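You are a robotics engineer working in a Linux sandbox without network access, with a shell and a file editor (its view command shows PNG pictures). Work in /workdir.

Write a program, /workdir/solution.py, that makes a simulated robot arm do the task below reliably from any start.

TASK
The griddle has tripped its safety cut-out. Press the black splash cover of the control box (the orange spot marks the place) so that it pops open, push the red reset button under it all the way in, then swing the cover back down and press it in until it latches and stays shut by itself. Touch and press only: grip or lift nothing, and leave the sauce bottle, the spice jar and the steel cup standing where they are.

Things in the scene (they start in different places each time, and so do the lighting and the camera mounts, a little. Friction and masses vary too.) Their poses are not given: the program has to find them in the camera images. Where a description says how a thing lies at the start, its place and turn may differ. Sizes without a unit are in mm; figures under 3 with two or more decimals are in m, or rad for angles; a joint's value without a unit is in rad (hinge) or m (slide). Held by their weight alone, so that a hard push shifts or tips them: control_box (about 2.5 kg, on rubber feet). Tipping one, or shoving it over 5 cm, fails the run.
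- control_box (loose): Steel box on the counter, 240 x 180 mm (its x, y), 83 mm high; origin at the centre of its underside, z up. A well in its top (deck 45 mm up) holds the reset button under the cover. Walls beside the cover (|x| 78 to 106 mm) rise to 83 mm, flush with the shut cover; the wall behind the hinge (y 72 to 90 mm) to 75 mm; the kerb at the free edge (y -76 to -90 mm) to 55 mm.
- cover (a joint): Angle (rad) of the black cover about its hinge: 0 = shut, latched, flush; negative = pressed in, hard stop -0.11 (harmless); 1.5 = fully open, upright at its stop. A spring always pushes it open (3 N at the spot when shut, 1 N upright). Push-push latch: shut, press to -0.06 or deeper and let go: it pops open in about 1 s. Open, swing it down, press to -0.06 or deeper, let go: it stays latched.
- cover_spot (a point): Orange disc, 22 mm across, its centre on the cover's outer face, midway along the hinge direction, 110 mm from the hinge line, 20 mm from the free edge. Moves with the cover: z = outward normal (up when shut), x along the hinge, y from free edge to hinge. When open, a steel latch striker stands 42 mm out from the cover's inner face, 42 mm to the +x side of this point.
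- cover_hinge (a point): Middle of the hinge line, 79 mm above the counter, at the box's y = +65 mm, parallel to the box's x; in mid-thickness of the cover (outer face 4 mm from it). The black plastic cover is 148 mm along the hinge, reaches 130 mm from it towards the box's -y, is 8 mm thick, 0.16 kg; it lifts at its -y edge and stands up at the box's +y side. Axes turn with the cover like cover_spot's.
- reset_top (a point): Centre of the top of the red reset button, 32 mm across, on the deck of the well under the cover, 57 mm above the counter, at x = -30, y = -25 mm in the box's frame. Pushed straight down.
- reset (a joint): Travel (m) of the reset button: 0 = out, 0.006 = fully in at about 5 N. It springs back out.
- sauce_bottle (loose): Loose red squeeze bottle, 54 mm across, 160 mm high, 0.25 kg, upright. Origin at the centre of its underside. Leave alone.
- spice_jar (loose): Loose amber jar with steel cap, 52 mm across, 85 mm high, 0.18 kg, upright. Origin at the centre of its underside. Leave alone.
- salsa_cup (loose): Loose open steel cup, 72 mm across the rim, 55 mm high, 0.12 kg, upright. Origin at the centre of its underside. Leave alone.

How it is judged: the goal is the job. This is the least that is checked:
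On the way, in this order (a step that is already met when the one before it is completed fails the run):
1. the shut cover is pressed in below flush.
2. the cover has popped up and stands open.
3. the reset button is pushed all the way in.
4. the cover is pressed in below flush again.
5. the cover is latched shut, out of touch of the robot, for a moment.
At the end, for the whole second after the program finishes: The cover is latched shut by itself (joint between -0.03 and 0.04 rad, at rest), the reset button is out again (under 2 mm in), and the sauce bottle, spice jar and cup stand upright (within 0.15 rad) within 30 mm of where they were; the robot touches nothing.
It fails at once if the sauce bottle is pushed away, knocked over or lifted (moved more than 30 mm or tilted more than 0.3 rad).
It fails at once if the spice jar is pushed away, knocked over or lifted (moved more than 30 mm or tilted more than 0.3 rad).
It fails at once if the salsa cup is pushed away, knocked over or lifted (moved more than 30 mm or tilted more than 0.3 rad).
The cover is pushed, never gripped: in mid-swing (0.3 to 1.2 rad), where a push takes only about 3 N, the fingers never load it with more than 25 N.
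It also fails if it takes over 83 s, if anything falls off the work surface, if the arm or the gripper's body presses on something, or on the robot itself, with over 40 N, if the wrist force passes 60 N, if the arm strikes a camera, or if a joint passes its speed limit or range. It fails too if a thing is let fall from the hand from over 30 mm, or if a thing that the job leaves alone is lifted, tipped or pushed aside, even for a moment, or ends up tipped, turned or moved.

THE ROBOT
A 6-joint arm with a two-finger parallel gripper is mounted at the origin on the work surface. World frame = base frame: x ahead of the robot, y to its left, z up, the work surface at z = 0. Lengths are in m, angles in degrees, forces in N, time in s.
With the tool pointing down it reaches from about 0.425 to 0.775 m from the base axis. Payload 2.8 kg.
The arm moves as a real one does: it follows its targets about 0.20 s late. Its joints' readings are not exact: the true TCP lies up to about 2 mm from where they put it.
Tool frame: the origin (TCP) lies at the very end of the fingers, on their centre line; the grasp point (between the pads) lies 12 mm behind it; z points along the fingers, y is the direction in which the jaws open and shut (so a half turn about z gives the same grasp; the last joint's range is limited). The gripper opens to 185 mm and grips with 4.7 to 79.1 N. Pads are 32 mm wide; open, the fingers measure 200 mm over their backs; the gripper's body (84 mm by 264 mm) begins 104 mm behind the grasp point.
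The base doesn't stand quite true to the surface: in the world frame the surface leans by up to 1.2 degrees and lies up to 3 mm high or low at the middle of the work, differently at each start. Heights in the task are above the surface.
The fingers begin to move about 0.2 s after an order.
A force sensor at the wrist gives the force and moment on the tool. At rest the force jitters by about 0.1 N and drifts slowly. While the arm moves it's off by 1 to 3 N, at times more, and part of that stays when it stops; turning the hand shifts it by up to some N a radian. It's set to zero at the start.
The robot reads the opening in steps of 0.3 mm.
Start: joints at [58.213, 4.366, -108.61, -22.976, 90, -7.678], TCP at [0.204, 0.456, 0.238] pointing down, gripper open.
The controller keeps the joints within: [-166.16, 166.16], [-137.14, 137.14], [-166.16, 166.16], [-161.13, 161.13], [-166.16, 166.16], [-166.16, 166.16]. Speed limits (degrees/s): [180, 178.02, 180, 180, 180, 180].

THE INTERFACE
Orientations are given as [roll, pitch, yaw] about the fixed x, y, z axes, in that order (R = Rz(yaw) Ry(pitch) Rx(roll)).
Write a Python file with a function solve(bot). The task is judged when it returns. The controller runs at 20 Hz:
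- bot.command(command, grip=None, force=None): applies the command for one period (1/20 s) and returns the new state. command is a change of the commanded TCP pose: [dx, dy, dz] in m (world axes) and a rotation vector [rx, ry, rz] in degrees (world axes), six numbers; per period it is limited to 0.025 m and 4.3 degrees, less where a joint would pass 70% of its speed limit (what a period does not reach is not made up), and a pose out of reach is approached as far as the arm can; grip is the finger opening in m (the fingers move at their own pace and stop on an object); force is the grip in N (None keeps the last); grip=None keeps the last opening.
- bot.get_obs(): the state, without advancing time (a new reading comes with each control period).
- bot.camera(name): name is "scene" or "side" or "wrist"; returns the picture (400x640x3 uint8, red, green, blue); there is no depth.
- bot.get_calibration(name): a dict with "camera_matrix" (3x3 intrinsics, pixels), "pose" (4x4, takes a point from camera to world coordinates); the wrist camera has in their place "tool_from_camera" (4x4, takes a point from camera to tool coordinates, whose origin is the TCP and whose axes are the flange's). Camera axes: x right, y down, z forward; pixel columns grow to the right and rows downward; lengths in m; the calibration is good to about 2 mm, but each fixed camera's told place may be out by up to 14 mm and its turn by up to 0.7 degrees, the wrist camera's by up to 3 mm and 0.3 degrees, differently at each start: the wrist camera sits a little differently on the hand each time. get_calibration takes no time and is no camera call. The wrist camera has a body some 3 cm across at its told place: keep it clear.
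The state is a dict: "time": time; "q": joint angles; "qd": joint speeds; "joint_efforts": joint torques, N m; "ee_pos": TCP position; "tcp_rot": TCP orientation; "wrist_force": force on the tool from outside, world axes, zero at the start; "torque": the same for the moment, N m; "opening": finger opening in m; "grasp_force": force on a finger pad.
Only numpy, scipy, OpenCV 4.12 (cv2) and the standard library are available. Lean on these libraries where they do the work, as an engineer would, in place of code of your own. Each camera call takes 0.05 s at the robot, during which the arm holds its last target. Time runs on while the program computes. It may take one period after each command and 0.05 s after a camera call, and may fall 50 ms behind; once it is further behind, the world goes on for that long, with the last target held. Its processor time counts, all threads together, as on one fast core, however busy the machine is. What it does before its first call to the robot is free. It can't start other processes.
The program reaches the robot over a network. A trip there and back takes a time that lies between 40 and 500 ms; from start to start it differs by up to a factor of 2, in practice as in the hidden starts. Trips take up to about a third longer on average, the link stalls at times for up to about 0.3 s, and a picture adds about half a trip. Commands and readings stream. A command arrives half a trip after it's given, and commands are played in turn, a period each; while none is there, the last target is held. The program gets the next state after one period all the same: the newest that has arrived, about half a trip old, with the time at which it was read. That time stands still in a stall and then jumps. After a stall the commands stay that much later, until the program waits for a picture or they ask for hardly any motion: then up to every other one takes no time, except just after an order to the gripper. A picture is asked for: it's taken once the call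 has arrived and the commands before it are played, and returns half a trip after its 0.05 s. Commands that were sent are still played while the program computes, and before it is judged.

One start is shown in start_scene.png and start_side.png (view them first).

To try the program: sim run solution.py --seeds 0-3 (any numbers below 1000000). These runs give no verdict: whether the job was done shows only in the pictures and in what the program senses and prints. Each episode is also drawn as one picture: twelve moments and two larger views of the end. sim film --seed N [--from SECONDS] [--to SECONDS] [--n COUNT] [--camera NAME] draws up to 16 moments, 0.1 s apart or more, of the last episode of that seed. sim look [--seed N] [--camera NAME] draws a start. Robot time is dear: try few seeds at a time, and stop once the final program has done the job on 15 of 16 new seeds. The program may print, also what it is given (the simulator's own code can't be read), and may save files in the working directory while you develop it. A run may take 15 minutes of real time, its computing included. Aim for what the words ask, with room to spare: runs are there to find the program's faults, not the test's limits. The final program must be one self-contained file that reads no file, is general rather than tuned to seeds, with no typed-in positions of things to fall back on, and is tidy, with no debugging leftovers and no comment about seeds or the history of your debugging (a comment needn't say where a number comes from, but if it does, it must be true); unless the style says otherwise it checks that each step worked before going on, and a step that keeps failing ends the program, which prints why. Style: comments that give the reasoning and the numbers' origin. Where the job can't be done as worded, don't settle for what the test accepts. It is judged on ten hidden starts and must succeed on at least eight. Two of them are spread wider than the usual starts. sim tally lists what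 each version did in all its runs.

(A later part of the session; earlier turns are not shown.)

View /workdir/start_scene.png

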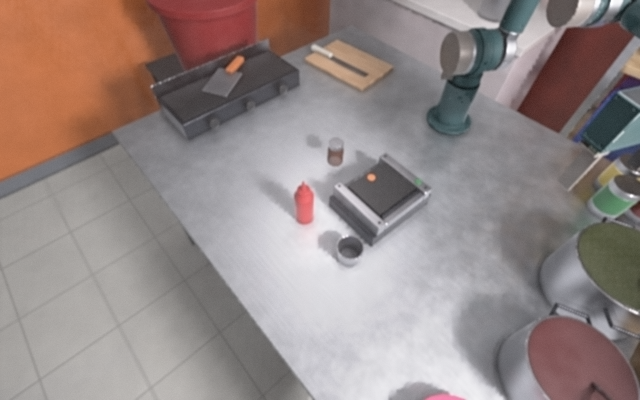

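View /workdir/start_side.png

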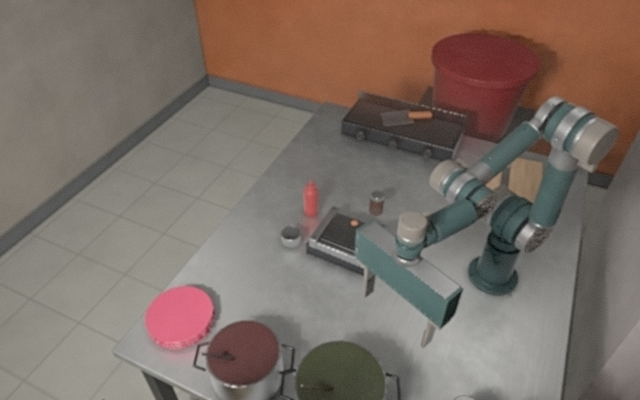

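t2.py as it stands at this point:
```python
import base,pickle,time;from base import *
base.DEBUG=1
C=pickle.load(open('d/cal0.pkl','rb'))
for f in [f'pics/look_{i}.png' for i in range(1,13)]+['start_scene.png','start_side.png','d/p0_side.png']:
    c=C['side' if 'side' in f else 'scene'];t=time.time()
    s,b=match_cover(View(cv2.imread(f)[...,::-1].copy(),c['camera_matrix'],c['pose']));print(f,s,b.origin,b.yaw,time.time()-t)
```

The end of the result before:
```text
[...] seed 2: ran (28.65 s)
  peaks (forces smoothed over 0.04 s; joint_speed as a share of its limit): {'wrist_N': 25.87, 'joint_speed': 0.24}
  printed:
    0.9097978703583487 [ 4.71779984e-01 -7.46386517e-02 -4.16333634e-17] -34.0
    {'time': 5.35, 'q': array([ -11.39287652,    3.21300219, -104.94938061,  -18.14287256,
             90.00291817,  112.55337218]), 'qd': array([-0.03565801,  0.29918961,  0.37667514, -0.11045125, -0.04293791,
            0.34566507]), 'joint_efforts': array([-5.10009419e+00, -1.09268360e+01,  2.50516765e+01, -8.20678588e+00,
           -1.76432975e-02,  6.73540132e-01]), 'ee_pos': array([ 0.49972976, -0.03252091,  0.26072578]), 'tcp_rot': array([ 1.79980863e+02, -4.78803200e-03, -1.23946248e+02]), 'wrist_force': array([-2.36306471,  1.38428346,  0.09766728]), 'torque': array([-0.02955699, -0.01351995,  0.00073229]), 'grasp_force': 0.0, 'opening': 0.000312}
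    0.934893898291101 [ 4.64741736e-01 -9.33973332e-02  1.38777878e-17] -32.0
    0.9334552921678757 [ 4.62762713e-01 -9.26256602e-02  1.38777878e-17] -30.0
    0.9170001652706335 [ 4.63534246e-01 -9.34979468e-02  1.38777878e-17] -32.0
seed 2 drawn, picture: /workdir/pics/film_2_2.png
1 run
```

```bash
cd /workdir; cat > t3.py <<'E'
import pickle,cv2,numpy as np
V,L=pickle.load(open('d/p1.pkl','rb'))
im=[v[0][...,::-1] for v in V]
cv2.imwrite('m.png',np.vstack([np.hstack(im[i:i+3]) for i in range(0,9,3)]))
np.set_printoptions(precision=2,suppress=True,linewidth=150)
for r in L[(L[:,3]<.125)|(L[:,0]>20)][::3]: print(f'{r[0]:.2f} {r[3]*1e3:.2f} {r[6]*1e3:.2f}',(r[4:6]-r[1:3])*1e3,r[7:10])
E
python3 t3.py
```

View /workdir/m.png

View /workdir/pics/film_2_2.png

```text
8.61 123.09 130.84 [13.93 23.82] [-2.17  1.04 -0.04]
8.79 112.07 129.04 [33.58 58.79] [-1.42  2.49  1.16]
8.94 102.02 121.76 [41.92 73.45] [-2.12  2.32  0.08]
9.09 98.00 112.20 [31.3  54.59] [-2.49  0.57 -0.19]
9.24 98.00 103.87 [13.17 23.72] [-2.47  0.57 -0.74]
9.39 98.00 100.44 [3.5  6.94] [-2.65  0.2   0.1 ]
9.53 98.00 99.59 [1.47 2.43] [-2.48  0.73 -0.2 ]
9.62 98.00 99.34 [1.06 1.53] [-2.35  1.19 -0.03]
10.34 98.00 98.82 [0.3  0.41] [-2.32  1.23  0.1 ]
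10.49 98.00 98.78 [0.28 0.4 ] [-2.29  1.16 -0.14]
10.64 98.00 98.78 [0.26 0.42] [-2.22  1.28  0.04]
10.77 97.85 98.78 [0.27 0.4 ] [-2.23  1.14 -0.03]
10.91 97.40 98.80 [0.3 0.4] [-2.2   1.13 -0.1 ]
11.08 96.95 98.75 [0.3  0.39] [-2.2   1.18  0.23]
11.21 96.50 98.36 [0.29 0.39] [-2.14  1.13  0.19]
11.39 96.05 97.84 [0.28 0.41] [-2.39  1.13  0.1 ]
11.52 95.60 97.47 [0.26 0.41] [-2.13  1.16  0.03]
11.67 95.15 97.04 [0.26 0.4 ] [-2.24  1.21  0.05]
11.84 94.70 96.52 [0.27 0.4 ] [-2.11  1.2   0.09]
11.97 94.25 96.14 [0.27 0.4 ] [-2.16  1.3   0.27]
12.14 93.80 95.62 [0.27 0.41] [-2.15  1.29 -0.03]
12.29 93.35 95.18 [0.28 0.41] [-2.12  1.2  -0.07]
12.43 92.90 94.77 [0.29 0.4 ] [-2.23  1.09  0.21]
12.59 92.45 94.26 [0.26 0.43] [-2.24  1.04 -0.01]
12.74 92.00 93.85 [0.29 0.39] [-2.16  1.23  0.17]
12.89 91.55 93.37 [0.27 0.41] [-2.38  1.45  0.22]
13.02 91.10 92.98 [0.26 0.41] [-2.26  1.1   0.15]
13.18 90.65 92.49 [0.25 0.4 ] [-2.27  1.11 -0.02]
13.33 90.20 92.07 [0.28 0.41] [-2.34  1.19  0.13]
13.48 89.75 91.61 [0.28 0.42] [-2.34  1.08  0.21]
13.63 89.30 91.13 [0.26 0.42] [-2.09  1.12  0.21]
13.78 88.85 90.70 [0.27 0.4 ] [-2.08  1.19 -0.01]
13.93 88.40 90.26 [0.28 0.41] [-2.02  1.16 -0.05]
14.09 87.95 89.77 [0.27 0.41] [-2.08  1.1   0.06]
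14.23 87.50 89.34 [0.26 0.41] [-2.17  1.26  0.1 ]
14.38 87.05 88.90 [0.27 0.41] [-2.16  1.23  0.05]
14.53 86.60 88.47 [0.26 0.4 ] [-2.32  1.34 -0.04]
14.68 86.15 87.99 [0.26 0.41] [-2.14  1.28  0.08]
14.84 85.70 87.52 [0.25 0.41] [-2.28  1.21 -0.02]
14.99 85.25 87.09 [0.27 0.4 ] [-2.37  1.23  0.11]
15.13 84.80 86.65 [0.27 0.38] [-2.38  1.29  0.24]
15.29 84.35 86.16 [0.27 0.42] [-2.42  1.22  0.27]
15.44 83.90 85.73 [0.27 0.41] [-2.13  1.39  0.3 ]
15.58 83.45 85.30 [0.25 0.39] [-2.31  1.37  0.26]
15.72 83.00 84.89 [0.27 0.4 ] [-2.31  1.24  0.26]
15.89 82.55 84.37 [0.27 0.39] [-2.29  1.36  0.25]
16.03 82.10 83.95 [0.27 0.4 ] [-2.36  1.24  0.34]
16.18 81.65 83.52 [0.25 0.42] [-2.41  1.34  0.21]
16.34 81.20 83.04 [0.26 0.4 ] [-2.25  1.12  0.24]
16.48 80.75 82.60 [0.25 0.42] [-2.2   1.22  0.18]
16.63 80.30 82.14 [0.26 0.41] [-2.42  1.42  0.23]
16.78 79.85 81.69 [0.26 0.4 ] [-2.35  1.03  0.03]
16.93 79.40 81.31 [0.3 0.4] [-3.26  1.4   1.52]
17.09 78.95 81.00 [0.31 0.38] [-4.17  1.57  3.1 ]
17.19 78.50 80.85 [0.33 0.37] [-4.51  1.53  3.38]
17.39 78.05 80.27 [0.32 0.35] [-4.42  1.4   3.44]
17.54 77.60 79.79 [0.3  0.37] [-4.28  1.22  3.4 ]
17.69 77.15 79.37 [0.33 0.35] [-4.36  0.99  3.48]
17.84 76.70 78.86 [0.27 0.37] [-4.28  1.07  3.56]
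17.99 76.25 78.41 [0.28 0.36] [-4.28  0.86  3.47]
18.14 75.80 77.98 [0.29 0.37] [-4.33  1.    3.81]
18.28 75.35 77.56 [0.29 0.39] [-4.17  1.07  3.94]
18.44 74.90 77.07 [0.28 0.38] [-4.1   1.05  4.05]
18.59 74.45 76.66 [0.3  0.36] [-4.08  1.08  3.77]
18.73 74.00 76.21 [0.29 0.37] [-3.85  1.16  3.77]
18.87 73.55 75.81 [0.29 0.36] [-3.74  1.27  3.88]
18.97 73.10 75.49 [0.28 0.38] [-3.73  1.48  3.79]
19.19 72.65 74.84 [0.3  0.39] [-3.66  1.5   3.83]
19.34 72.20 74.37 [0.3  0.39] [-3.44  1.55  3.87]
19.48 71.75 73.94 [0.28 0.4 ] [-3.42  1.9   3.74]
19.63 71.30 73.49 [0.28 0.4 ] [-3.17  1.9   3.91]
19.78 70.85 73.05 [0.29 0.41] [-3.14  2.17  3.94]
19.94 70.40 72.55 [0.29 0.42] [-2.88  2.68  3.82]
20.09 69.95 72.14 [0.31 0.43] [-2.81  2.76  3.97]
20.23 69.50 71.72 [0.33 0.42] [-2.44  3.23  3.87]
20.38 69.05 71.30 [0.33 0.45] [-2.37  3.25  3.77]
20.53 68.60 70.81 [0.33 0.48] [-2.13  3.63  3.93]
20.69 68.15 70.36 [0.36 0.46] [-2.28  4.24  4.81]
20.84 67.70 70.04 [0.42 0.46] [-4.18  5.21  8.22]
20.99 67.25 69.76 [0.49 0.43] [-6.01  6.38 11.35]
21.12 67.10 69.54 [0.6  0.39] [-7.7   7.44 14.48]
21.28 67.10 69.20 [0.63 0.41] [-10.01   8.25  17.87]
21.43 67.10 68.96 [0.72 0.39] [-11.58   9.19  20.95]
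21.58 67.10 68.82 [0.72 0.41] [-12.7    9.11  22.14]
21.73 67.10 68.84 [0.76 0.4 ] [-12.64   9.28  22.3 ]
21.88 67.10 68.83 [0.75 0.41] [-12.75   9.09  22.55]
22.03 67.10 68.81 [0.74 0.43] [-12.68   9.24  22.38]
22.18 69.01 68.81 [0.77 0.46] [-12.6    9.16  22.49]
22.33 74.67 68.81 [0.85 0.58] [-12.68   9.17  22.39]
22.49 83.84 69.12 [0.72 0.9 ] [-4.47  5.55 18.02]
22.64 96.13 71.64 [-1.45  2.01] [ 0.45 -0.5   3.41]
22.79 111.03 80.15 [-1.55  2.25] [-3.13  1.86  2.79]
22.94 127.93 91.57 [-1.02  2.56] [-1.23  2.81  1.26]
23.09 146.10 104.67 [-0.92  2.69] [-1.21  3.01  1.04]
23.24 164.79 120.52 [-0.8   2.65] [-1.63  1.75  0.74]
23.38 183.22 137.06 [-0.63  2.52] [-1.54  2.44  0.96]
23.52 200.62 154.34 [-0.54  2.44] [-2.4   1.95  0.77]
23.69 216.26 174.69 [-0.54  2.24] [-2.09  1.15  0.49]
23.84 229.49 192.29 [-0.54  2.04] [-2.15  0.79  0.42]
23.99 239.75 208.50 [-0.49  1.86] [-2.68  0.95  0.06]
24.12 246.61 220.33 [-0.51  1.71] [-1.88  1.46  0.12]
24.24 249.79 230.38 [-0.54  1.52] [-2.35  1.11  0.38]
24.44 250.00 243.43 [0.08 0.83] [-2.3   1.05  0.06]
24.59 250.00 248.48 [0.25 0.59] [-2.02  1.18  0.29]
24.74 250.00 249.95 [0.15 0.55] [-2.33  1.15  0.1 ]
24.88 250.00 250.33 [0.14 0.54] [-2.32  1.29  0.1 ]
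25.04 250.00 250.57 [0.21 0.53] [-2.29  1.29  0.04]
25.18 250.00 250.69 [0.25 0.5 ] [-2.18  1.23 -0.02]
25.34 250.00 250.73 [0.26 0.46] [-2.25  1.02 -0.09]
25.45 250.00 250.76 [-10.33 -16.48] [-2.33  1.2  -0.12]
25.64 250.00 251.03 [-31.32 -50.42] [-2.68  0.34 -0.21]
25.78 250.00 253.06 [-34.93 -57.22] [-2.98  0.14  0.26]
25.94 250.00 252.84 [-17.17 -29.22] [-2.43  1.15 -0.13]
26.08 250.00 252.36 [-5.16 -9.43] [-1.86  2.03  0.71]
26.24 250.00 251.31 [-1.4  -2.07] [-2.32  1.44 -0.07]
26.37 250.00 250.95 [-0.73 -0.73] [-2.42  1.18 -0.24]
26.54 250.00 250.69 [-0.4  -0.11] [-2.46  0.95 -0.12]
```

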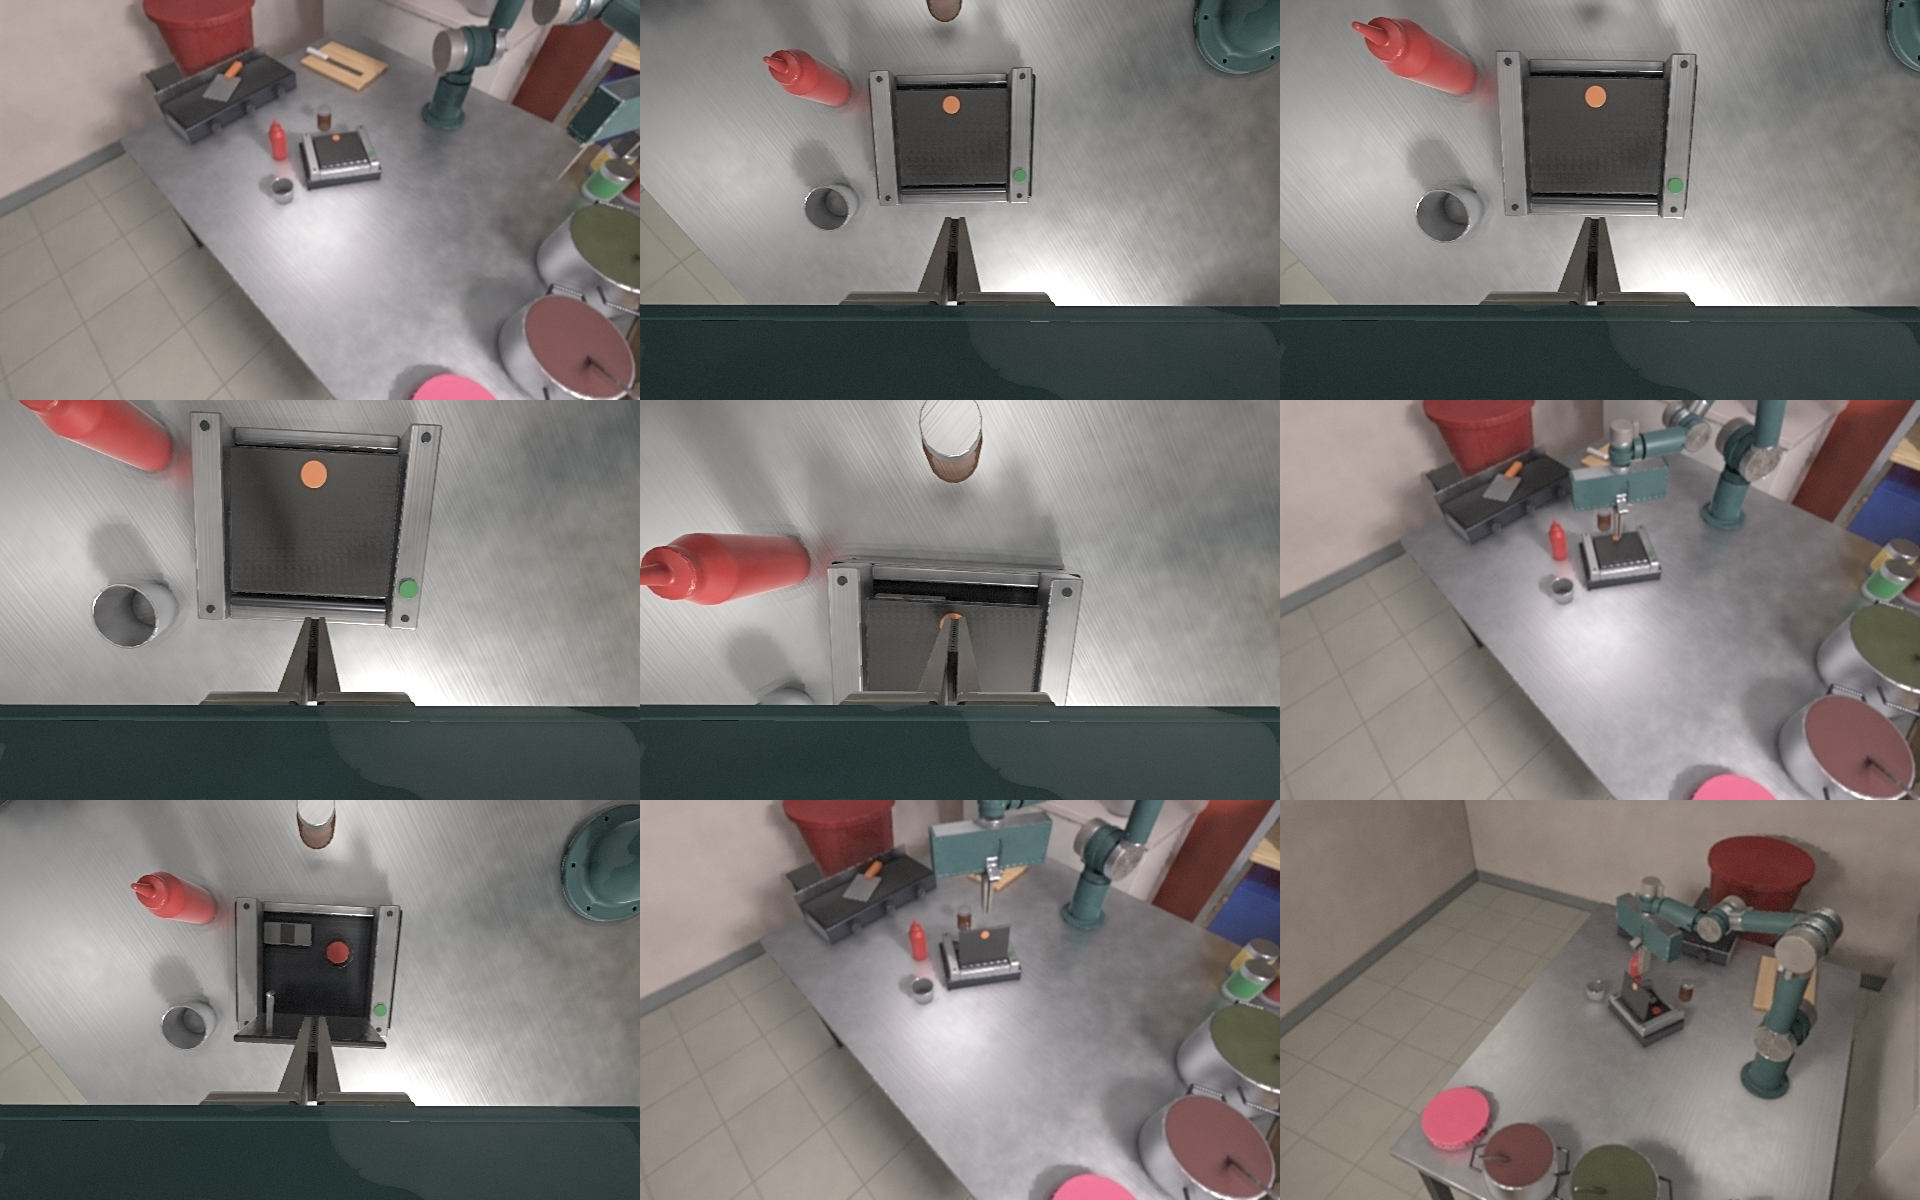

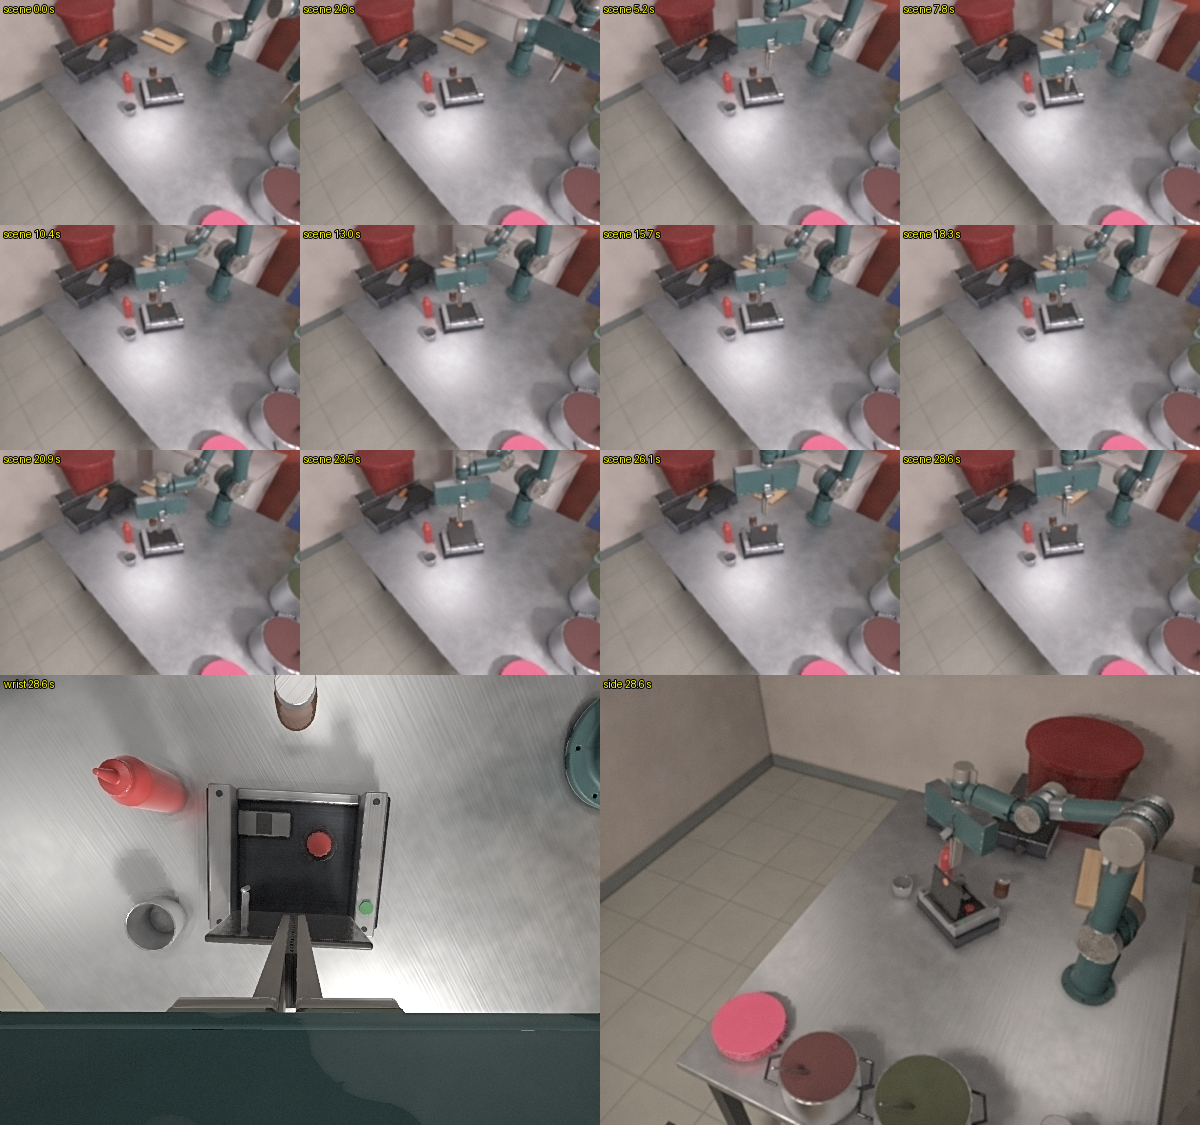

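```bash
cd /workdir; cat > solution.py <<'E'
"""Reset the griddle's cut-out: pop the cover, push the button, latch the cover.

The shut fingers serve as one blunt probe that always points straight down.
They go low only above the box itself, and the wide gripper body (116 mm above
the tips) never gets lower than 167 mm, which is above the tallest loose thing
(the bottle, 160 mm). So the bottle, jar and cup need not be located.

The cameras give the box's place and turn, and touch gives its height. Every
press ends on a hard stop that is felt with the wrist force sensor.

Units: m, s, N; yaws in degrees, cover angles in rad.
"""
import cv2
import numpy as np
from scipy.ndimage import map_coordinates
from scipy.spatial.transform import Rotation
from scipy.stats import theilslopes

# Geometry in the box's frame, from the task description.
TOP = 0.083
SPOT = np.array([0.0, -0.045, TOP])
SPOT_DIAMETER = 0.022
SPOT_RADIUS = 0.110                 # from the hinge line
HINGE = np.array([0.0, 0.065, 0.079])
FACE_OFFSET = 0.004                 # hinge line to the cover's outer face
WALL_X = 0.078
COVER_OPEN = 1.5
COVER_STOP = 0.11
BUTTON = np.array([-0.030, -0.025, 0.057])
BUTTON_DIAMETER = 0.032
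BUTTON_TRAVEL = 0.006

PERIOD = 0.05
PAD_HALF_WIDTH = 0.016
UP = np.array([0.0, 0.0, 1.0])
ATTEMPTS = 3

# Below flush, the pad edge nearer to the hinge bears on the cover: 10.3 mm.
COVER_TRAVEL = COVER_STOP * (SPOT_RADIUS - PAD_HALF_WIDTH)
# The open cover stands 209 mm high; the finger tips pass 30 mm above that.
CLEAR_HEIGHT = 0.24
# At the button, a gripper body (half width 42 mm) parallel to the hinge would
# hit the striker, which comes within 36 mm. Turned by this angle, it clears
# both the striker and the cover's -x corner by about 15 mm.
BUTTON_TWIST = -20.0

TOUCH_FORCE = 1.7   # about half the 3 N with which the shut cover resists
STOP_FORCE = 8.0    # more than either spring gives (cover 4 N, button 5 N)
BUMP_FORCE = 18.0   # no free move comes near this; the cover may take 25 N
# Link, stall and servo lag together may delay a halt by about 1.1 s. At these
# speeds that is 5.5 mm after a touch (half the cover's free travel) and 1.3 mm
# at a hard stop (13 N more, at the measured stiffness of about 10 N/mm).
TOUCH_SPEED = 0.005
CREEP_SPEED = 0.0012
# Surface offset (3 mm), lean (1.2 degrees over 0.35 m) and TCP error (2 mm)
# add up to 12 mm; the touch search covers a little more, up and down.
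HEIGHT_DOUBT = 0.016


class Failure(Exception):
    """A step did not have the effect it should have had."""


class Box:
    """The pose of the control box, taken as level."""

    def __init__(self, spot, yaw):
        self.yaw = yaw
        self.rot = Rotation.from_euler("z", yaw, degrees=True).as_matrix()
        self.origin = spot - self.rot @ SPOT

    def world(self, points):
        return np.asarray(points) @ self.rot.T + self.origin


def bearing(point):
    return np.degrees(np.arctan2(point[1], point[0]))


def wrap(angle):
    return (angle + 180.0) % 360.0 - 180.0


def nearest(points, target, tolerance):
    """The point horizontally nearest to target, or None if none is that near."""
    gaps = [np.linalg.norm((point - target)[:2]) for point in points]
    return points[np.argmin(gaps)] if gaps and min(gaps) < tolerance else None


# ---------------------------------------------------------------- seeing

class View:
    """A picture together with the calibration and pose of its camera."""

    def __init__(self, image, camera_matrix, pose):
        self.grey = cv2.cvtColor(image, cv2.COLOR_RGB2GRAY).astype(np.float32)
        self.hsv = cv2.cvtColor(image, cv2.COLOR_RGB2HSV)
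        self.to_pixel = np.asarray(camera_matrix) @ pose[:3, :3].T
        self.to_ray = np.linalg.inv(self.to_pixel)
        self.eye = pose[:3, 3]

    def brightness(self, points):
        """Log brightness at world points, so that lighting is only an offset."""
        u, v, w = np.moveaxis((points - self.eye) @ self.to_pixel.T, -1, 0)
        grey = map_coordinates(self.grey, [v / w, u / w], order=1, mode="nearest")
        return np.log(grey + 20.0)  # the 20 keeps noise in black pixels small

    def discs(self, mask, height, diameter):
        """World centres of the blobs that have about the area of a level disc."""
        _, _, stats, centres = cv2.connectedComponentsWithStats(mask)
        areas = stats[1:, cv2.CC_STAT_AREA]
        solid = areas >= 8  # anything smaller is pixel noise
        found = []
        for area, (u, v) in zip(areas[solid], centres[1:][solid]):
            rays = np.array([[u, v, 1], [u + 1, v, 1], [u, v + 1, 1]]) @ self.to_ray.T
            centre, right, below = self.eye + rays * (height - self.eye[2]) / rays[:, 2:]
            pixel_area = abs(np.linalg.det([(right - centre)[:2], (below - centre)[:2]]))
            if 0.6 < np.sqrt(4 / np.pi * area * pixel_area) / diameter < 1.7:
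                found.append(centre)
        return found

    def orange_spots(self, height):
        # Blur and exposure change the spot's saturation, so several cuts are tried.
        masks = [cv2.inRange(self.hsv, (4, cut, 80), (30, 255, 255)) for cut in (55, 80, 105)]
        return [spot for mask in masks for spot in self.discs(mask, height, SPOT_DIAMETER)]

    def red_buttons(self, height):
        # Red lies at both ends of the hue scale; the well may be in deep shade.
        masks = [cv2.inRange(self.hsv, (0, cut, 45), (8, 255, 255))
                 | cv2.inRange(self.hsv, (168, cut, 45), (180, 255, 255)) for cut in (80, 120)]
        return [disc for mask in masks for disc in self.discs(mask, height, BUTTON_DIAMETER)]


def top_grid(xs, ys):
    """Points on the box's top plane, one row for each y."""
    return np.array([[[x, y, TOP] for x in xs] for y in ys])


def match_cover(view, spot):
    """Turn the pattern 'black cover between steel walls' about an orange spot.

    Returns the best correlation and the box pose that gives it. The real box
    scores about 0.9, other orange things in the kitchen up to about 0.75.
    """
    # The samples keep 8 mm or more from every edge, to allow for blur.
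    dark = np.vstack([*top_grid(np.linspace(-0.064, 0.064, 8), np.linspace(-0.02, 0.05, 5)),
                      *top_grid([-0.064, -0.045, 0.045, 0.064], [-0.055, -0.04])])
    bright = np.vstack(top_grid([-0.098, -0.086, 0.086, 0.098], np.linspace(-0.06, 0.06, 9)))
    pattern = np.r_[np.zeros(len(dark)), np.ones(len(bright))]
    pattern = (pattern - pattern.mean()) / pattern.std()
    yaws = np.arange(-180.0, 180.0, 2.0)
    turns = Rotation.from_euler("z", yaws[:, None], degrees=True).as_matrix()
    seen = view.brightness(spot + (np.vstack([dark, bright]) - SPOT) @ turns.transpose(0, 2, 1))
    # The 0.02 stops a featureless patch from scoring by chance.
    scores = (seen * pattern).mean(axis=1) / (seen.std(axis=1) + 0.02)
    return scores.max(), Box(spot, yaws[scores.argmax()])


def refine_yaw(view, box):
    """Align the box with the dark-to-bright edges of the walls beside the cover."""
    xs = WALL_X + np.linspace(-0.012, 0.012, 97)
    ys = np.linspace(-0.055, 0.050, 36)
    slopes = []
    for side in (-1, 1):
        profiles = view.brightness(box.world(top_grid(side * xs, ys)))
        rise = np.gradient(cv2.GaussianBlur(np.exp(profiles), (15, 1), 3), axis=1)
        slopes.append(theilslopes(side * xs[rise.argmax(axis=1)], ys)[0])
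    return Box(box.world(SPOT), box.yaw - np.degrees(np.arctan(np.mean(slopes))))


# ---------------------------------------------------------------- moving

class Arm:
    """Streams motions with the tool pointing down and tracks the commanded pose."""

    def __init__(self, bot):
        self.bot = bot
        self.tool_from_camera = np.asarray(bot.get_calibration("wrist")["tool_from_camera"])
        start = bot.get_obs()
        self.pos = np.array(start["ee_pos"])
        self.yaw = start["tcp_rot"][2]
        # The fingers shut, lightly, on nothing, and stay so.
        self.state = bot.command(np.zeros(6), grip=0.0, force=15.0)

    def step(self, pos, yaw):
        self.state = self.bot.command([*(pos - self.pos), 0.0, 0.0, yaw - self.yaw])
        self.pos, self.yaw = pos, yaw

    def hold(self, seconds):
        """Stand still; returns the mean upward force on the tool meanwhile."""
        forces = []
        for _ in range(round(seconds / PERIOD)):
            self.step(self.pos, self.yaw)
            forces.append(self.state["wrist_force"][2])
        return np.mean(forces)

    def follow(self, path, seconds, yaw=None, guarded=True):
        """Run along path(0..1), starting and stopping smoothly."""
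        start_yaw = self.yaw
        turn = 0.0 if yaw is None else yaw - start_yaw
        # A mean of 48 degrees/s peaks at 3.8 degrees a period; the limit is 4.3.
        count = int(np.ceil(max(seconds, abs(turn) / 48.0, 0.4) / PERIOD))
        for share in (1 - np.cos(np.linspace(0, np.pi, count + 1)[1:])) / 2:
            self.step(path(share), start_yaw + share * turn)
            force = np.linalg.norm(self.state["wrist_force"])
            if guarded and force > BUMP_FORCE:
                raise Failure(f"the hand ran into something ({force:.0f} N)")

    def move(self, goal, speed=0.12, yaw=None, guarded=True):
        """Go in a straight line at the given mean speed."""
        start = self.pos
        self.follow(lambda share: start + share * (goal - start),
                    np.linalg.norm(goal - start) / speed, yaw, guarded)

    def sweep(self, goal, yaw):
        """Go round the base: a long straight line would pass too near to it."""
        start, end = (np.array([np.hypot(p[0], p[1]), np.arctan2(p[1], p[0]), p[2]])
                      for p in (self.pos, goal))

        def path(share):
            radius, angle, z = start + share * (end - start)
            return np.array([radius * np.cos(angle), radius * np.sin(angle), z])

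        self.follow(path, np.linalg.norm(goal - self.pos) / 0.2, yaw)

    def rise(self, height):
        """Go straight up. Unguarded, since this is the way out of any contact."""
        self.move(np.array([*self.pos[:2], height]), speed=0.09, guarded=False)

    def settle(self):
        """Wait until the delayed readings show the arm at rest at its target."""
        for _ in range(round(3.0 / PERIOD)):
            self.hold(PERIOD)
            miss = np.linalg.norm(self.state["ee_pos"] - self.pos)
            if miss < 0.004 and np.abs(self.state["qd"]).max() < 0.6:
                return
        # The controller drops what it cannot reach, so start afresh from the reading.
        self.pos = np.array(self.state["ee_pos"])
        self.yaw += wrap(self.state["tcp_rot"][2] - self.yaw)
        raise Failure(f"the arm did not come to rest at its target ({miss * 1000:.0f} mm off)")

    def descend_until(self, force, speed, distance):
        """Sink until the upward force passes a level; returns the height read there."""
        for _ in range(round(distance / (speed * PERIOD))):
            before = self.state["ee_pos"][2]
            self.step(self.pos - UP * speed * PERIOD, self.yaw)
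            if self.state["wrist_force"][2] > force:
                # Readings jump after a stall of the link; the event lies in between.
                return (before + self.state["ee_pos"][2]) / 2
        raise Failure(f"no resistance was felt within {distance * 1000:.0f} mm")

    def press_home(self, stop, free_force):
        """Press down onto a hard stop that is expected at the given point."""
        # Stops are known to about 1.5 mm from the touched height of the cover.
        self.move(stop + 0.002 * UP, speed=0.012)
        self.descend_until(free_force + STOP_FORCE, CREEP_SPEED, 0.008)
        held = self.hold(0.5) - free_force
        short = self.state["ee_pos"][2] - stop[2]
        if short > 0.002 or held < STOP_FORCE - 1.0:
            raise Failure(f"the press ended {short * 1000:.1f} mm above the stop, at {held:.1f} N")

    def look(self, name):
        """Take a picture. For the wrist camera the arm must be at rest."""
        image = self.bot.camera(name)
        calibration = self.bot.get_calibration(name)
        if name != "wrist":
            return View(image, calibration["camera_matrix"], np.asarray(calibration["pose"]))
        self.state = self.bot.get_obs()
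        tool = np.eye(4)
        tool[:3, :3] = Rotation.from_euler("xyz", self.state["tcp_rot"], degrees=True).as_matrix()
        tool[:3, 3] = self.state["ee_pos"]
        return View(image, calibration["camera_matrix"], tool @ self.tool_from_camera)


# ---------------------------------------------------------------- the job

def hand_yaw(box):
    """The tool yaw that lays the gripper body along the hinge.

    The last joint is near mid-range when the tool's x points away from the
    base, so of the two possible yaws the one nearer to that is taken.
    """
    outward = bearing(box.origin)
    return outward + min((wrap(box.yaw + turn - outward) for turn in (-90, 90)), key=abs)


def pushing_point(angle):
    """TCP place (box frame) that puts the pads' leading edge on the cover's outer face.

    The edge rides at the spot's radius, 20 mm from slipping off. In the last
    0.3 rad it slides outward, so that the fingers end centred on the spot.
    """
    radius = SPOT_RADIUS + np.interp(angle, [0.0, 0.3], [PAD_HALF_WIDTH, 0.0])
    along = np.array([0.0, -np.cos(angle), np.sin(angle)])
    normal = np.array([0.0, np.sin(angle), np.cos(angle)])
    return HINGE + radius * along + FACE_OFFSET * normal + [0.0, PAD_HALF_WIDTH, 0.0]


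class Job:
    """The steps. Each starts and ends with the fingers above the open cover's height."""

    def __init__(self, bot):
        self.arm = Arm(bot)
        self.box = None
        self.yaw = None
        self.button = None
        self.false_spots = []

    def clear_height(self):
        return CLEAR_HEIGHT + (self.box.origin[2] if self.box else 0.0)

    def above(self, point):
        return np.array([*point[:2], self.clear_height()])

    def withdraw(self):
        self.arm.rise(self.clear_height())

    def look_down(self):
        """Look from above the point midway between the spot and the button.

        From there a height error hardly shifts either of them, and the open
        cover does not hide the button.
        """
        hand = Rotation.from_euler("xyz", [180, 0, self.yaw], degrees=True)
        camera = hand.apply(self.arm.tool_from_camera[:3, 3].copy())
        goal = self.above(self.box.world((SPOT + BUTTON) / 2) - camera)
        radius = np.hypot(goal[0], goal[1])
        goal[:2] *= np.clip(radius, 0.43, 0.77) / radius  # within the arm's stated reach
        self.arm.sweep(goal, self.yaw)
        self.arm.settle()
        return self.arm.look("wrist")

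    def cover_is_open(self):
        """Tell by sight whether the released cover is open, and if so note the button.

        The spring leaves only two states: latched, with the spot in its place,
        or upright, with the button in view.
        """
        view = self.look_down()
        spot, button = self.box.world([SPOT, BUTTON])
        if nearest(view.orange_spots(spot[2]), spot, 0.010) is not None:
            return False
        self.button = nearest(view.red_buttons(button[2]), button, 0.012)
        if self.button is None:
            raise Failure("neither the spot nor the button is seen where it should be")
        return True

    def find_box(self):
        """Find the box roughly with the fixed cameras, then exactly from the wrist."""
        matches = []
        for name in ("scene", "side"):
            view = self.arm.look(name)
            # Only spots in front of the arm and roughly within its reach count.
            matches += [match_cover(view, spot) for spot in view.orange_spots(TOP)
                        if spot[0] > 0 and 0.3 < np.hypot(spot[0], spot[1]) < 0.85
                        and nearest(self.false_spots, spot, 0.04) is None]
        if not matches:
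            raise Failure("the fixed cameras show no orange spot within reach")
        _, self.box = max(matches, key=lambda match: match[0])
        self.yaw = hand_yaw(self.box)
        # Gain some room above the pots around the start before the hand turns.
        self.arm.rise(CLEAR_HEIGHT + 0.04)
        view = self.look_down()
        # A fixed camera's errors (14 mm, 0.7 degrees, seen at a slant) stay below 80 mm.
        rough = self.box.world(SPOT)
        matches = [match_cover(view, spot) for spot in view.orange_spots(TOP)
                   if np.linalg.norm(spot - rough) < 0.08]
        score, box = max(matches, key=lambda match: match[0], default=(0.0, None))
        if score < 0.6:
            self.false_spots.append(rough)
            raise Failure("the wrist camera does not see the cover where it was expected")
        box = refine_yaw(view, box)
        self.yaw += wrap(box.yaw - self.box.yaw)
        self.box = box

    def open_cover(self):
        """Feel for the cover's height, press it to its stop and let it go."""
        self.arm.move(self.above(self.box.world(SPOT)), yaw=self.yaw)
        self.arm.move(self.box.world(SPOT) + HEIGHT_DOUBT * UP)
        self.arm.settle()
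        free_force = self.arm.hold(0.3)
        flush = self.arm.descend_until(free_force + TOUCH_FORCE, TOUCH_SPEED, 2.5 * HEIGHT_DOUBT)
        self.arm.press_home(np.array([*self.arm.pos[:2], flush - COVER_TRAVEL]), free_force)
        self.box.origin[2] = flush - TOP
        # The cover follows the rising fingers and slips past them at about 0.75 rad.
        self.withdraw()

    def push_button(self):
        """Push the button until its stop is felt at the depth of its full travel."""
        self.arm.move(self.above(self.button), yaw=self.yaw + BUTTON_TWIST)
        self.arm.move(self.button + 0.006 * UP, speed=0.09)
        self.arm.settle()
        self.arm.press_home(self.button - BUTTON_TRAVEL * UP, self.arm.hold(0.3))
        self.withdraw()

    def shut_cover(self):
        """Step over the cover, push it down along its arc and press it to its stop."""
        first_angle = COVER_OPEN + 0.2  # 22 mm behind the upright cover
        behind = self.box.world(pushing_point(first_angle))
        self.arm.move(self.above(behind), yaw=self.yaw)
        self.arm.move(behind, speed=0.08)
        self.arm.settle()
        free_force = self.arm.hold(0.3)
        self.arm.follow(lambda share: self.box.world(pushing_point((1 - share) * first_angle)), 4.0)
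        self.arm.press_home(self.box.world(SPOT) - COVER_TRAVEL * UP, free_force)
        self.withdraw()

    def attempt(self, name, action, done=None):
        """Run a step, withdrawing and repeating it until it has worked.

        done() looks at the outcome. It is asked even after a faulty action,
        because repeating a press that did work would toggle the latch back.
        """
        for _ in range(ATTEMPTS):
            fault = None
            try:
                action()
            except Failure as failure:
                fault = str(failure)
                self.withdraw()
            if done() if done else fault is None:
                print(f"{name}: done at {self.arm.state['time']:.1f} s"
                      + (f", although {fault}" if fault else ""))
                return
            fault = fault or "the latch did not change state"
            print(f"{name}: {fault}")
        raise Failure(f"'{name}' failed {ATTEMPTS} times: {fault}")


def solve(bot):
    job = Job(bot)
    try:
        job.attempt("find the box", job.find_box)
        job.attempt("open the cover", job.open_cover, job.cover_is_open)
        job.attempt("push the button", job.push_button)
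        job.attempt("latch the cover", job.shut_cover, lambda: not job.cover_is_open())
    except Failure as failure:
        print(f"Stopped: {failure}")
E
cat > dbg_tail.py <<'E'

import pickle
_solve=solve
def solve(bot):
    L=[];V=[]
    st=Arm.step
    def step(s,p,y):
        st(s,p,y);L.append([s.state['time'],*p,*s.state['ee_pos'],*s.state['wrist_force'],*s.state['q']])
    Arm.step=step
    vi=View.__init__
    def init(s,i,k,p): vi(s,i,k,p);V.append((i,k,p))
    View.__init__=init
    ph=Arm.press_home
    def press(s,stop,f):
        try: ph(s,stop,f)
        finally: print('  press t=%.1f'%s.state['time'],stop.round(4),'end %.1f mm'%((s.state['ee_pos'][2]-stop[2])*1e3),'f0 %.1f'%f,s.state['wrist_force'].round(1),'q6 %.0f'%s.state['q'][5])
    Arm.press_home=press
    global refine_yaw
    ry=refine_yaw
    def refine_yaw(v,b):
        r=ry(v,b);print('  box',r.origin.round(3),'yaw %.1f %.1f rel %.0f score %.2f'%(b.yaw,r.yaw,r.yaw-bearing(r.origin),match_cover(v,b.world(SPOT))[0]));return r
    _solve(bot)
    n='d/r_%d.pkl'%(int(V[0][2][0,3]*1e7)%100000);print(' ',n)
    pickle.dump((V,np.array(L)),open(n,'wb'))
E
cat > t2.py <<'E'
import pickle,time;from solution import *
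C=pickle.load(open('d/cal0.pkl','rb'))
for f in [f'pics/look_{i}.png' for i in range(1,13)]+['start_scene.png','start_side.png','d/p0_side.png']:
    c=C['side' if 'side' in f else 'scene'];im=cv2.imread(f)[...,::-1].copy();t=time.time()
    v=View(im,c['camera_matrix'],c['pose'])
    m=[match_cover(v,s) for s in v.orange_spots(TOP) if s[0]>0 and .3<np.hypot(*s[:2])<.85]
    print(f,[(round(float(s),2),*b.origin[:2].round(2).tolist()) for s,b in sorted(m,key=lambda x:-x[0])][:5],round(time.time()-t,3))
V,L=pickle.load(open('d/p1.pkl','rb'))
for i in (1,2,3):
    v=View(*V[i])
    for s in v.orange_spots(TOP):
        sc,b=match_cover(v,s)
        if sc>.7: B=refine_yaw(v,b);print(s,sc,b.yaw,B.yaw)
print(View(*V[6]).red_buttons(.056),B.world(BUTTON))
q=np.radians(L[:,10:16]);r=L[:,4]*np.cos(q[:,0])+L[:,5]*np.sin(q[:,0])
for sg in (1,-1):
    A=np.c_[np.sin(q[:,1]),np.sin(q[:,1]+sg*q[:,2]),q[:,0]*0+1];print(np.linalg.lstsq(A,r)[:2])
    A=np.c_[np.cos(q[:,1]),np.cos(q[:,1]+sg*q[:,2]),q[:,0]*0+1];print(np.linalg.lstsq(A,L[:,6])[:2])
E
python3 t2.py
```

```text
pics/look_1.png [(0.91, 0.57, -0.17), (0.91, 0.57, -0.18), (0.39, 0.05, 0.64), (0.23, 0.81, -0.27)] 0.01
pics/look_2.png [(0.92, 0.61, 0.11), (0.91, 0.61, 0.11)] 0.005
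pics/look_3.png [(0.9, 0.44, -0.08), (0.51, 0.33, 0.79), (0.48, -0.03, 0.47), (0.46, 0.41, -0.16), (0.26, -0.02, 0.67)] 0.009
pics/look_4.png [(0.91, 0.44, -0.21), (0.48, -0.02, 0.45), (0.37, -0.03, 0.66), (0.26, 0.65, -0.18), (0.24, 0.29, 0.76)] 0.008
pics/look_5.png [(0.9, 0.62, 0.02), (0.9, 0.62, 0.02), (0.9, 0.62, 0.02), (0.61, 0.22, -0.67), (0.59, 0.21, -0.69)] 0.01
pics/look_6.png [(0.91, 0.47, 0.16), (0.91, 0.47, 0.16)] 0.006
pics/look_7.png [(0.9, 0.55, -0.02), (0.9, 0.55, -0.02), (0.47, 0.35, 0.78), (0.46, 0.35, 0.78), (0.35, 0.33, 0.75)] 0.01
pics/look_8.png [(0.83, 0.47, 0.08), (0.83, 0.47, 0.08), (0.43, 0.62, 0.0)] 0.006
pics/look_9.png [(0.91, 0.56, 0.31), (0.91, 0.56, 0.31), (0.91, 0.56, 0.31)] 0.006
pics/look_10.png [(0.92, 0.63, -0.13), (0.92, 0.63, -0.13), (0.44, 0.14, 0.59)] 0.006
pics/look_11.png [(0.88, 0.5, -0.02), (0.88, 0.5, -0.02), (0.56, 0.32, 0.8), (0.3, 0.47, -0.12)] 0.008
pics/look_12.png [(0.93, 0.64, -0.07), (0.93, 0.64, -0.07), (0.43, 0.05, 0.65)] 0.006
start_scene.png [(0.86, 0.46, 0.11), (0.86, 0.46, 0.11), (0.59, 0.0, 0.5), (0.43, 0.46, -0.02), (0.29, 0.34, 0.8)] 0.008
start_side.png [(0.64, 0.47, 0.08), (0.64, 0.47, 0.08), (0.56, 0.09, -0.82), (0.29, 0.32, -0.72), (0.26, 0.19, -0.63)] 0.009
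d/p0_side.png [(0.9, 0.57, -0.14), (0.9, 0.57, -0.14), (0.35, 0.69, -0.19)] 0.005
[ 0.44085487 -0.1317706   0.083     ] 0.9296478865010056 -32.0 -32.65582963825605
[ 0.44084583 -0.13185124  0.083     ] 0.929621934631225 -32.0 -32.58885486167386
[ 0.4411381  -0.13249194  0.083     ] 0.9297433957500025 -30.0 -32.62422002778206
[ 0.43986964 -0.13186717  0.083     ] 0.9290653967771207 -30.0 -32.61539655957093
[ 0.44000696 -0.13178389  0.083     ] 0.9290626594413017 -30.0 -32.59619211196926
[ 0.4407388  -0.13234868  0.083     ] 0.9272915673566093 -34.0 -32.655806228766636
[ 0.4401169  -0.13137394  0.083     ] 0.9145680742990575 -32.0 -32.73262161820923
[ 0.44018789 -0.13146442  0.083     ] 0.9138777741595943 -32.0 -32.73605111822869
[ 0.44018503 -0.13139996  0.083     ] 0.9140907689472321 -32.0 -32.7468991334447
[array([ 0.42582815, -0.09851089,  0.056     ]), array([ 0.42667853, -0.09860963,  0.056     ])] [ 0.42577156 -0.09835073  0.057     ]
(array([-0.00301364, -0.491841  ,  0.01483827]), array([0.0212224]))
(array([ 3.17573298, -0.00774634, -2.92808523]), array([0.48479993]))
(array([0.36810681, 0.27993413, 0.20986149]), array([0.00031604]))
(array([ 0.3524081 ,  0.27814211, -0.00455645]), array([0.00019179]))
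```

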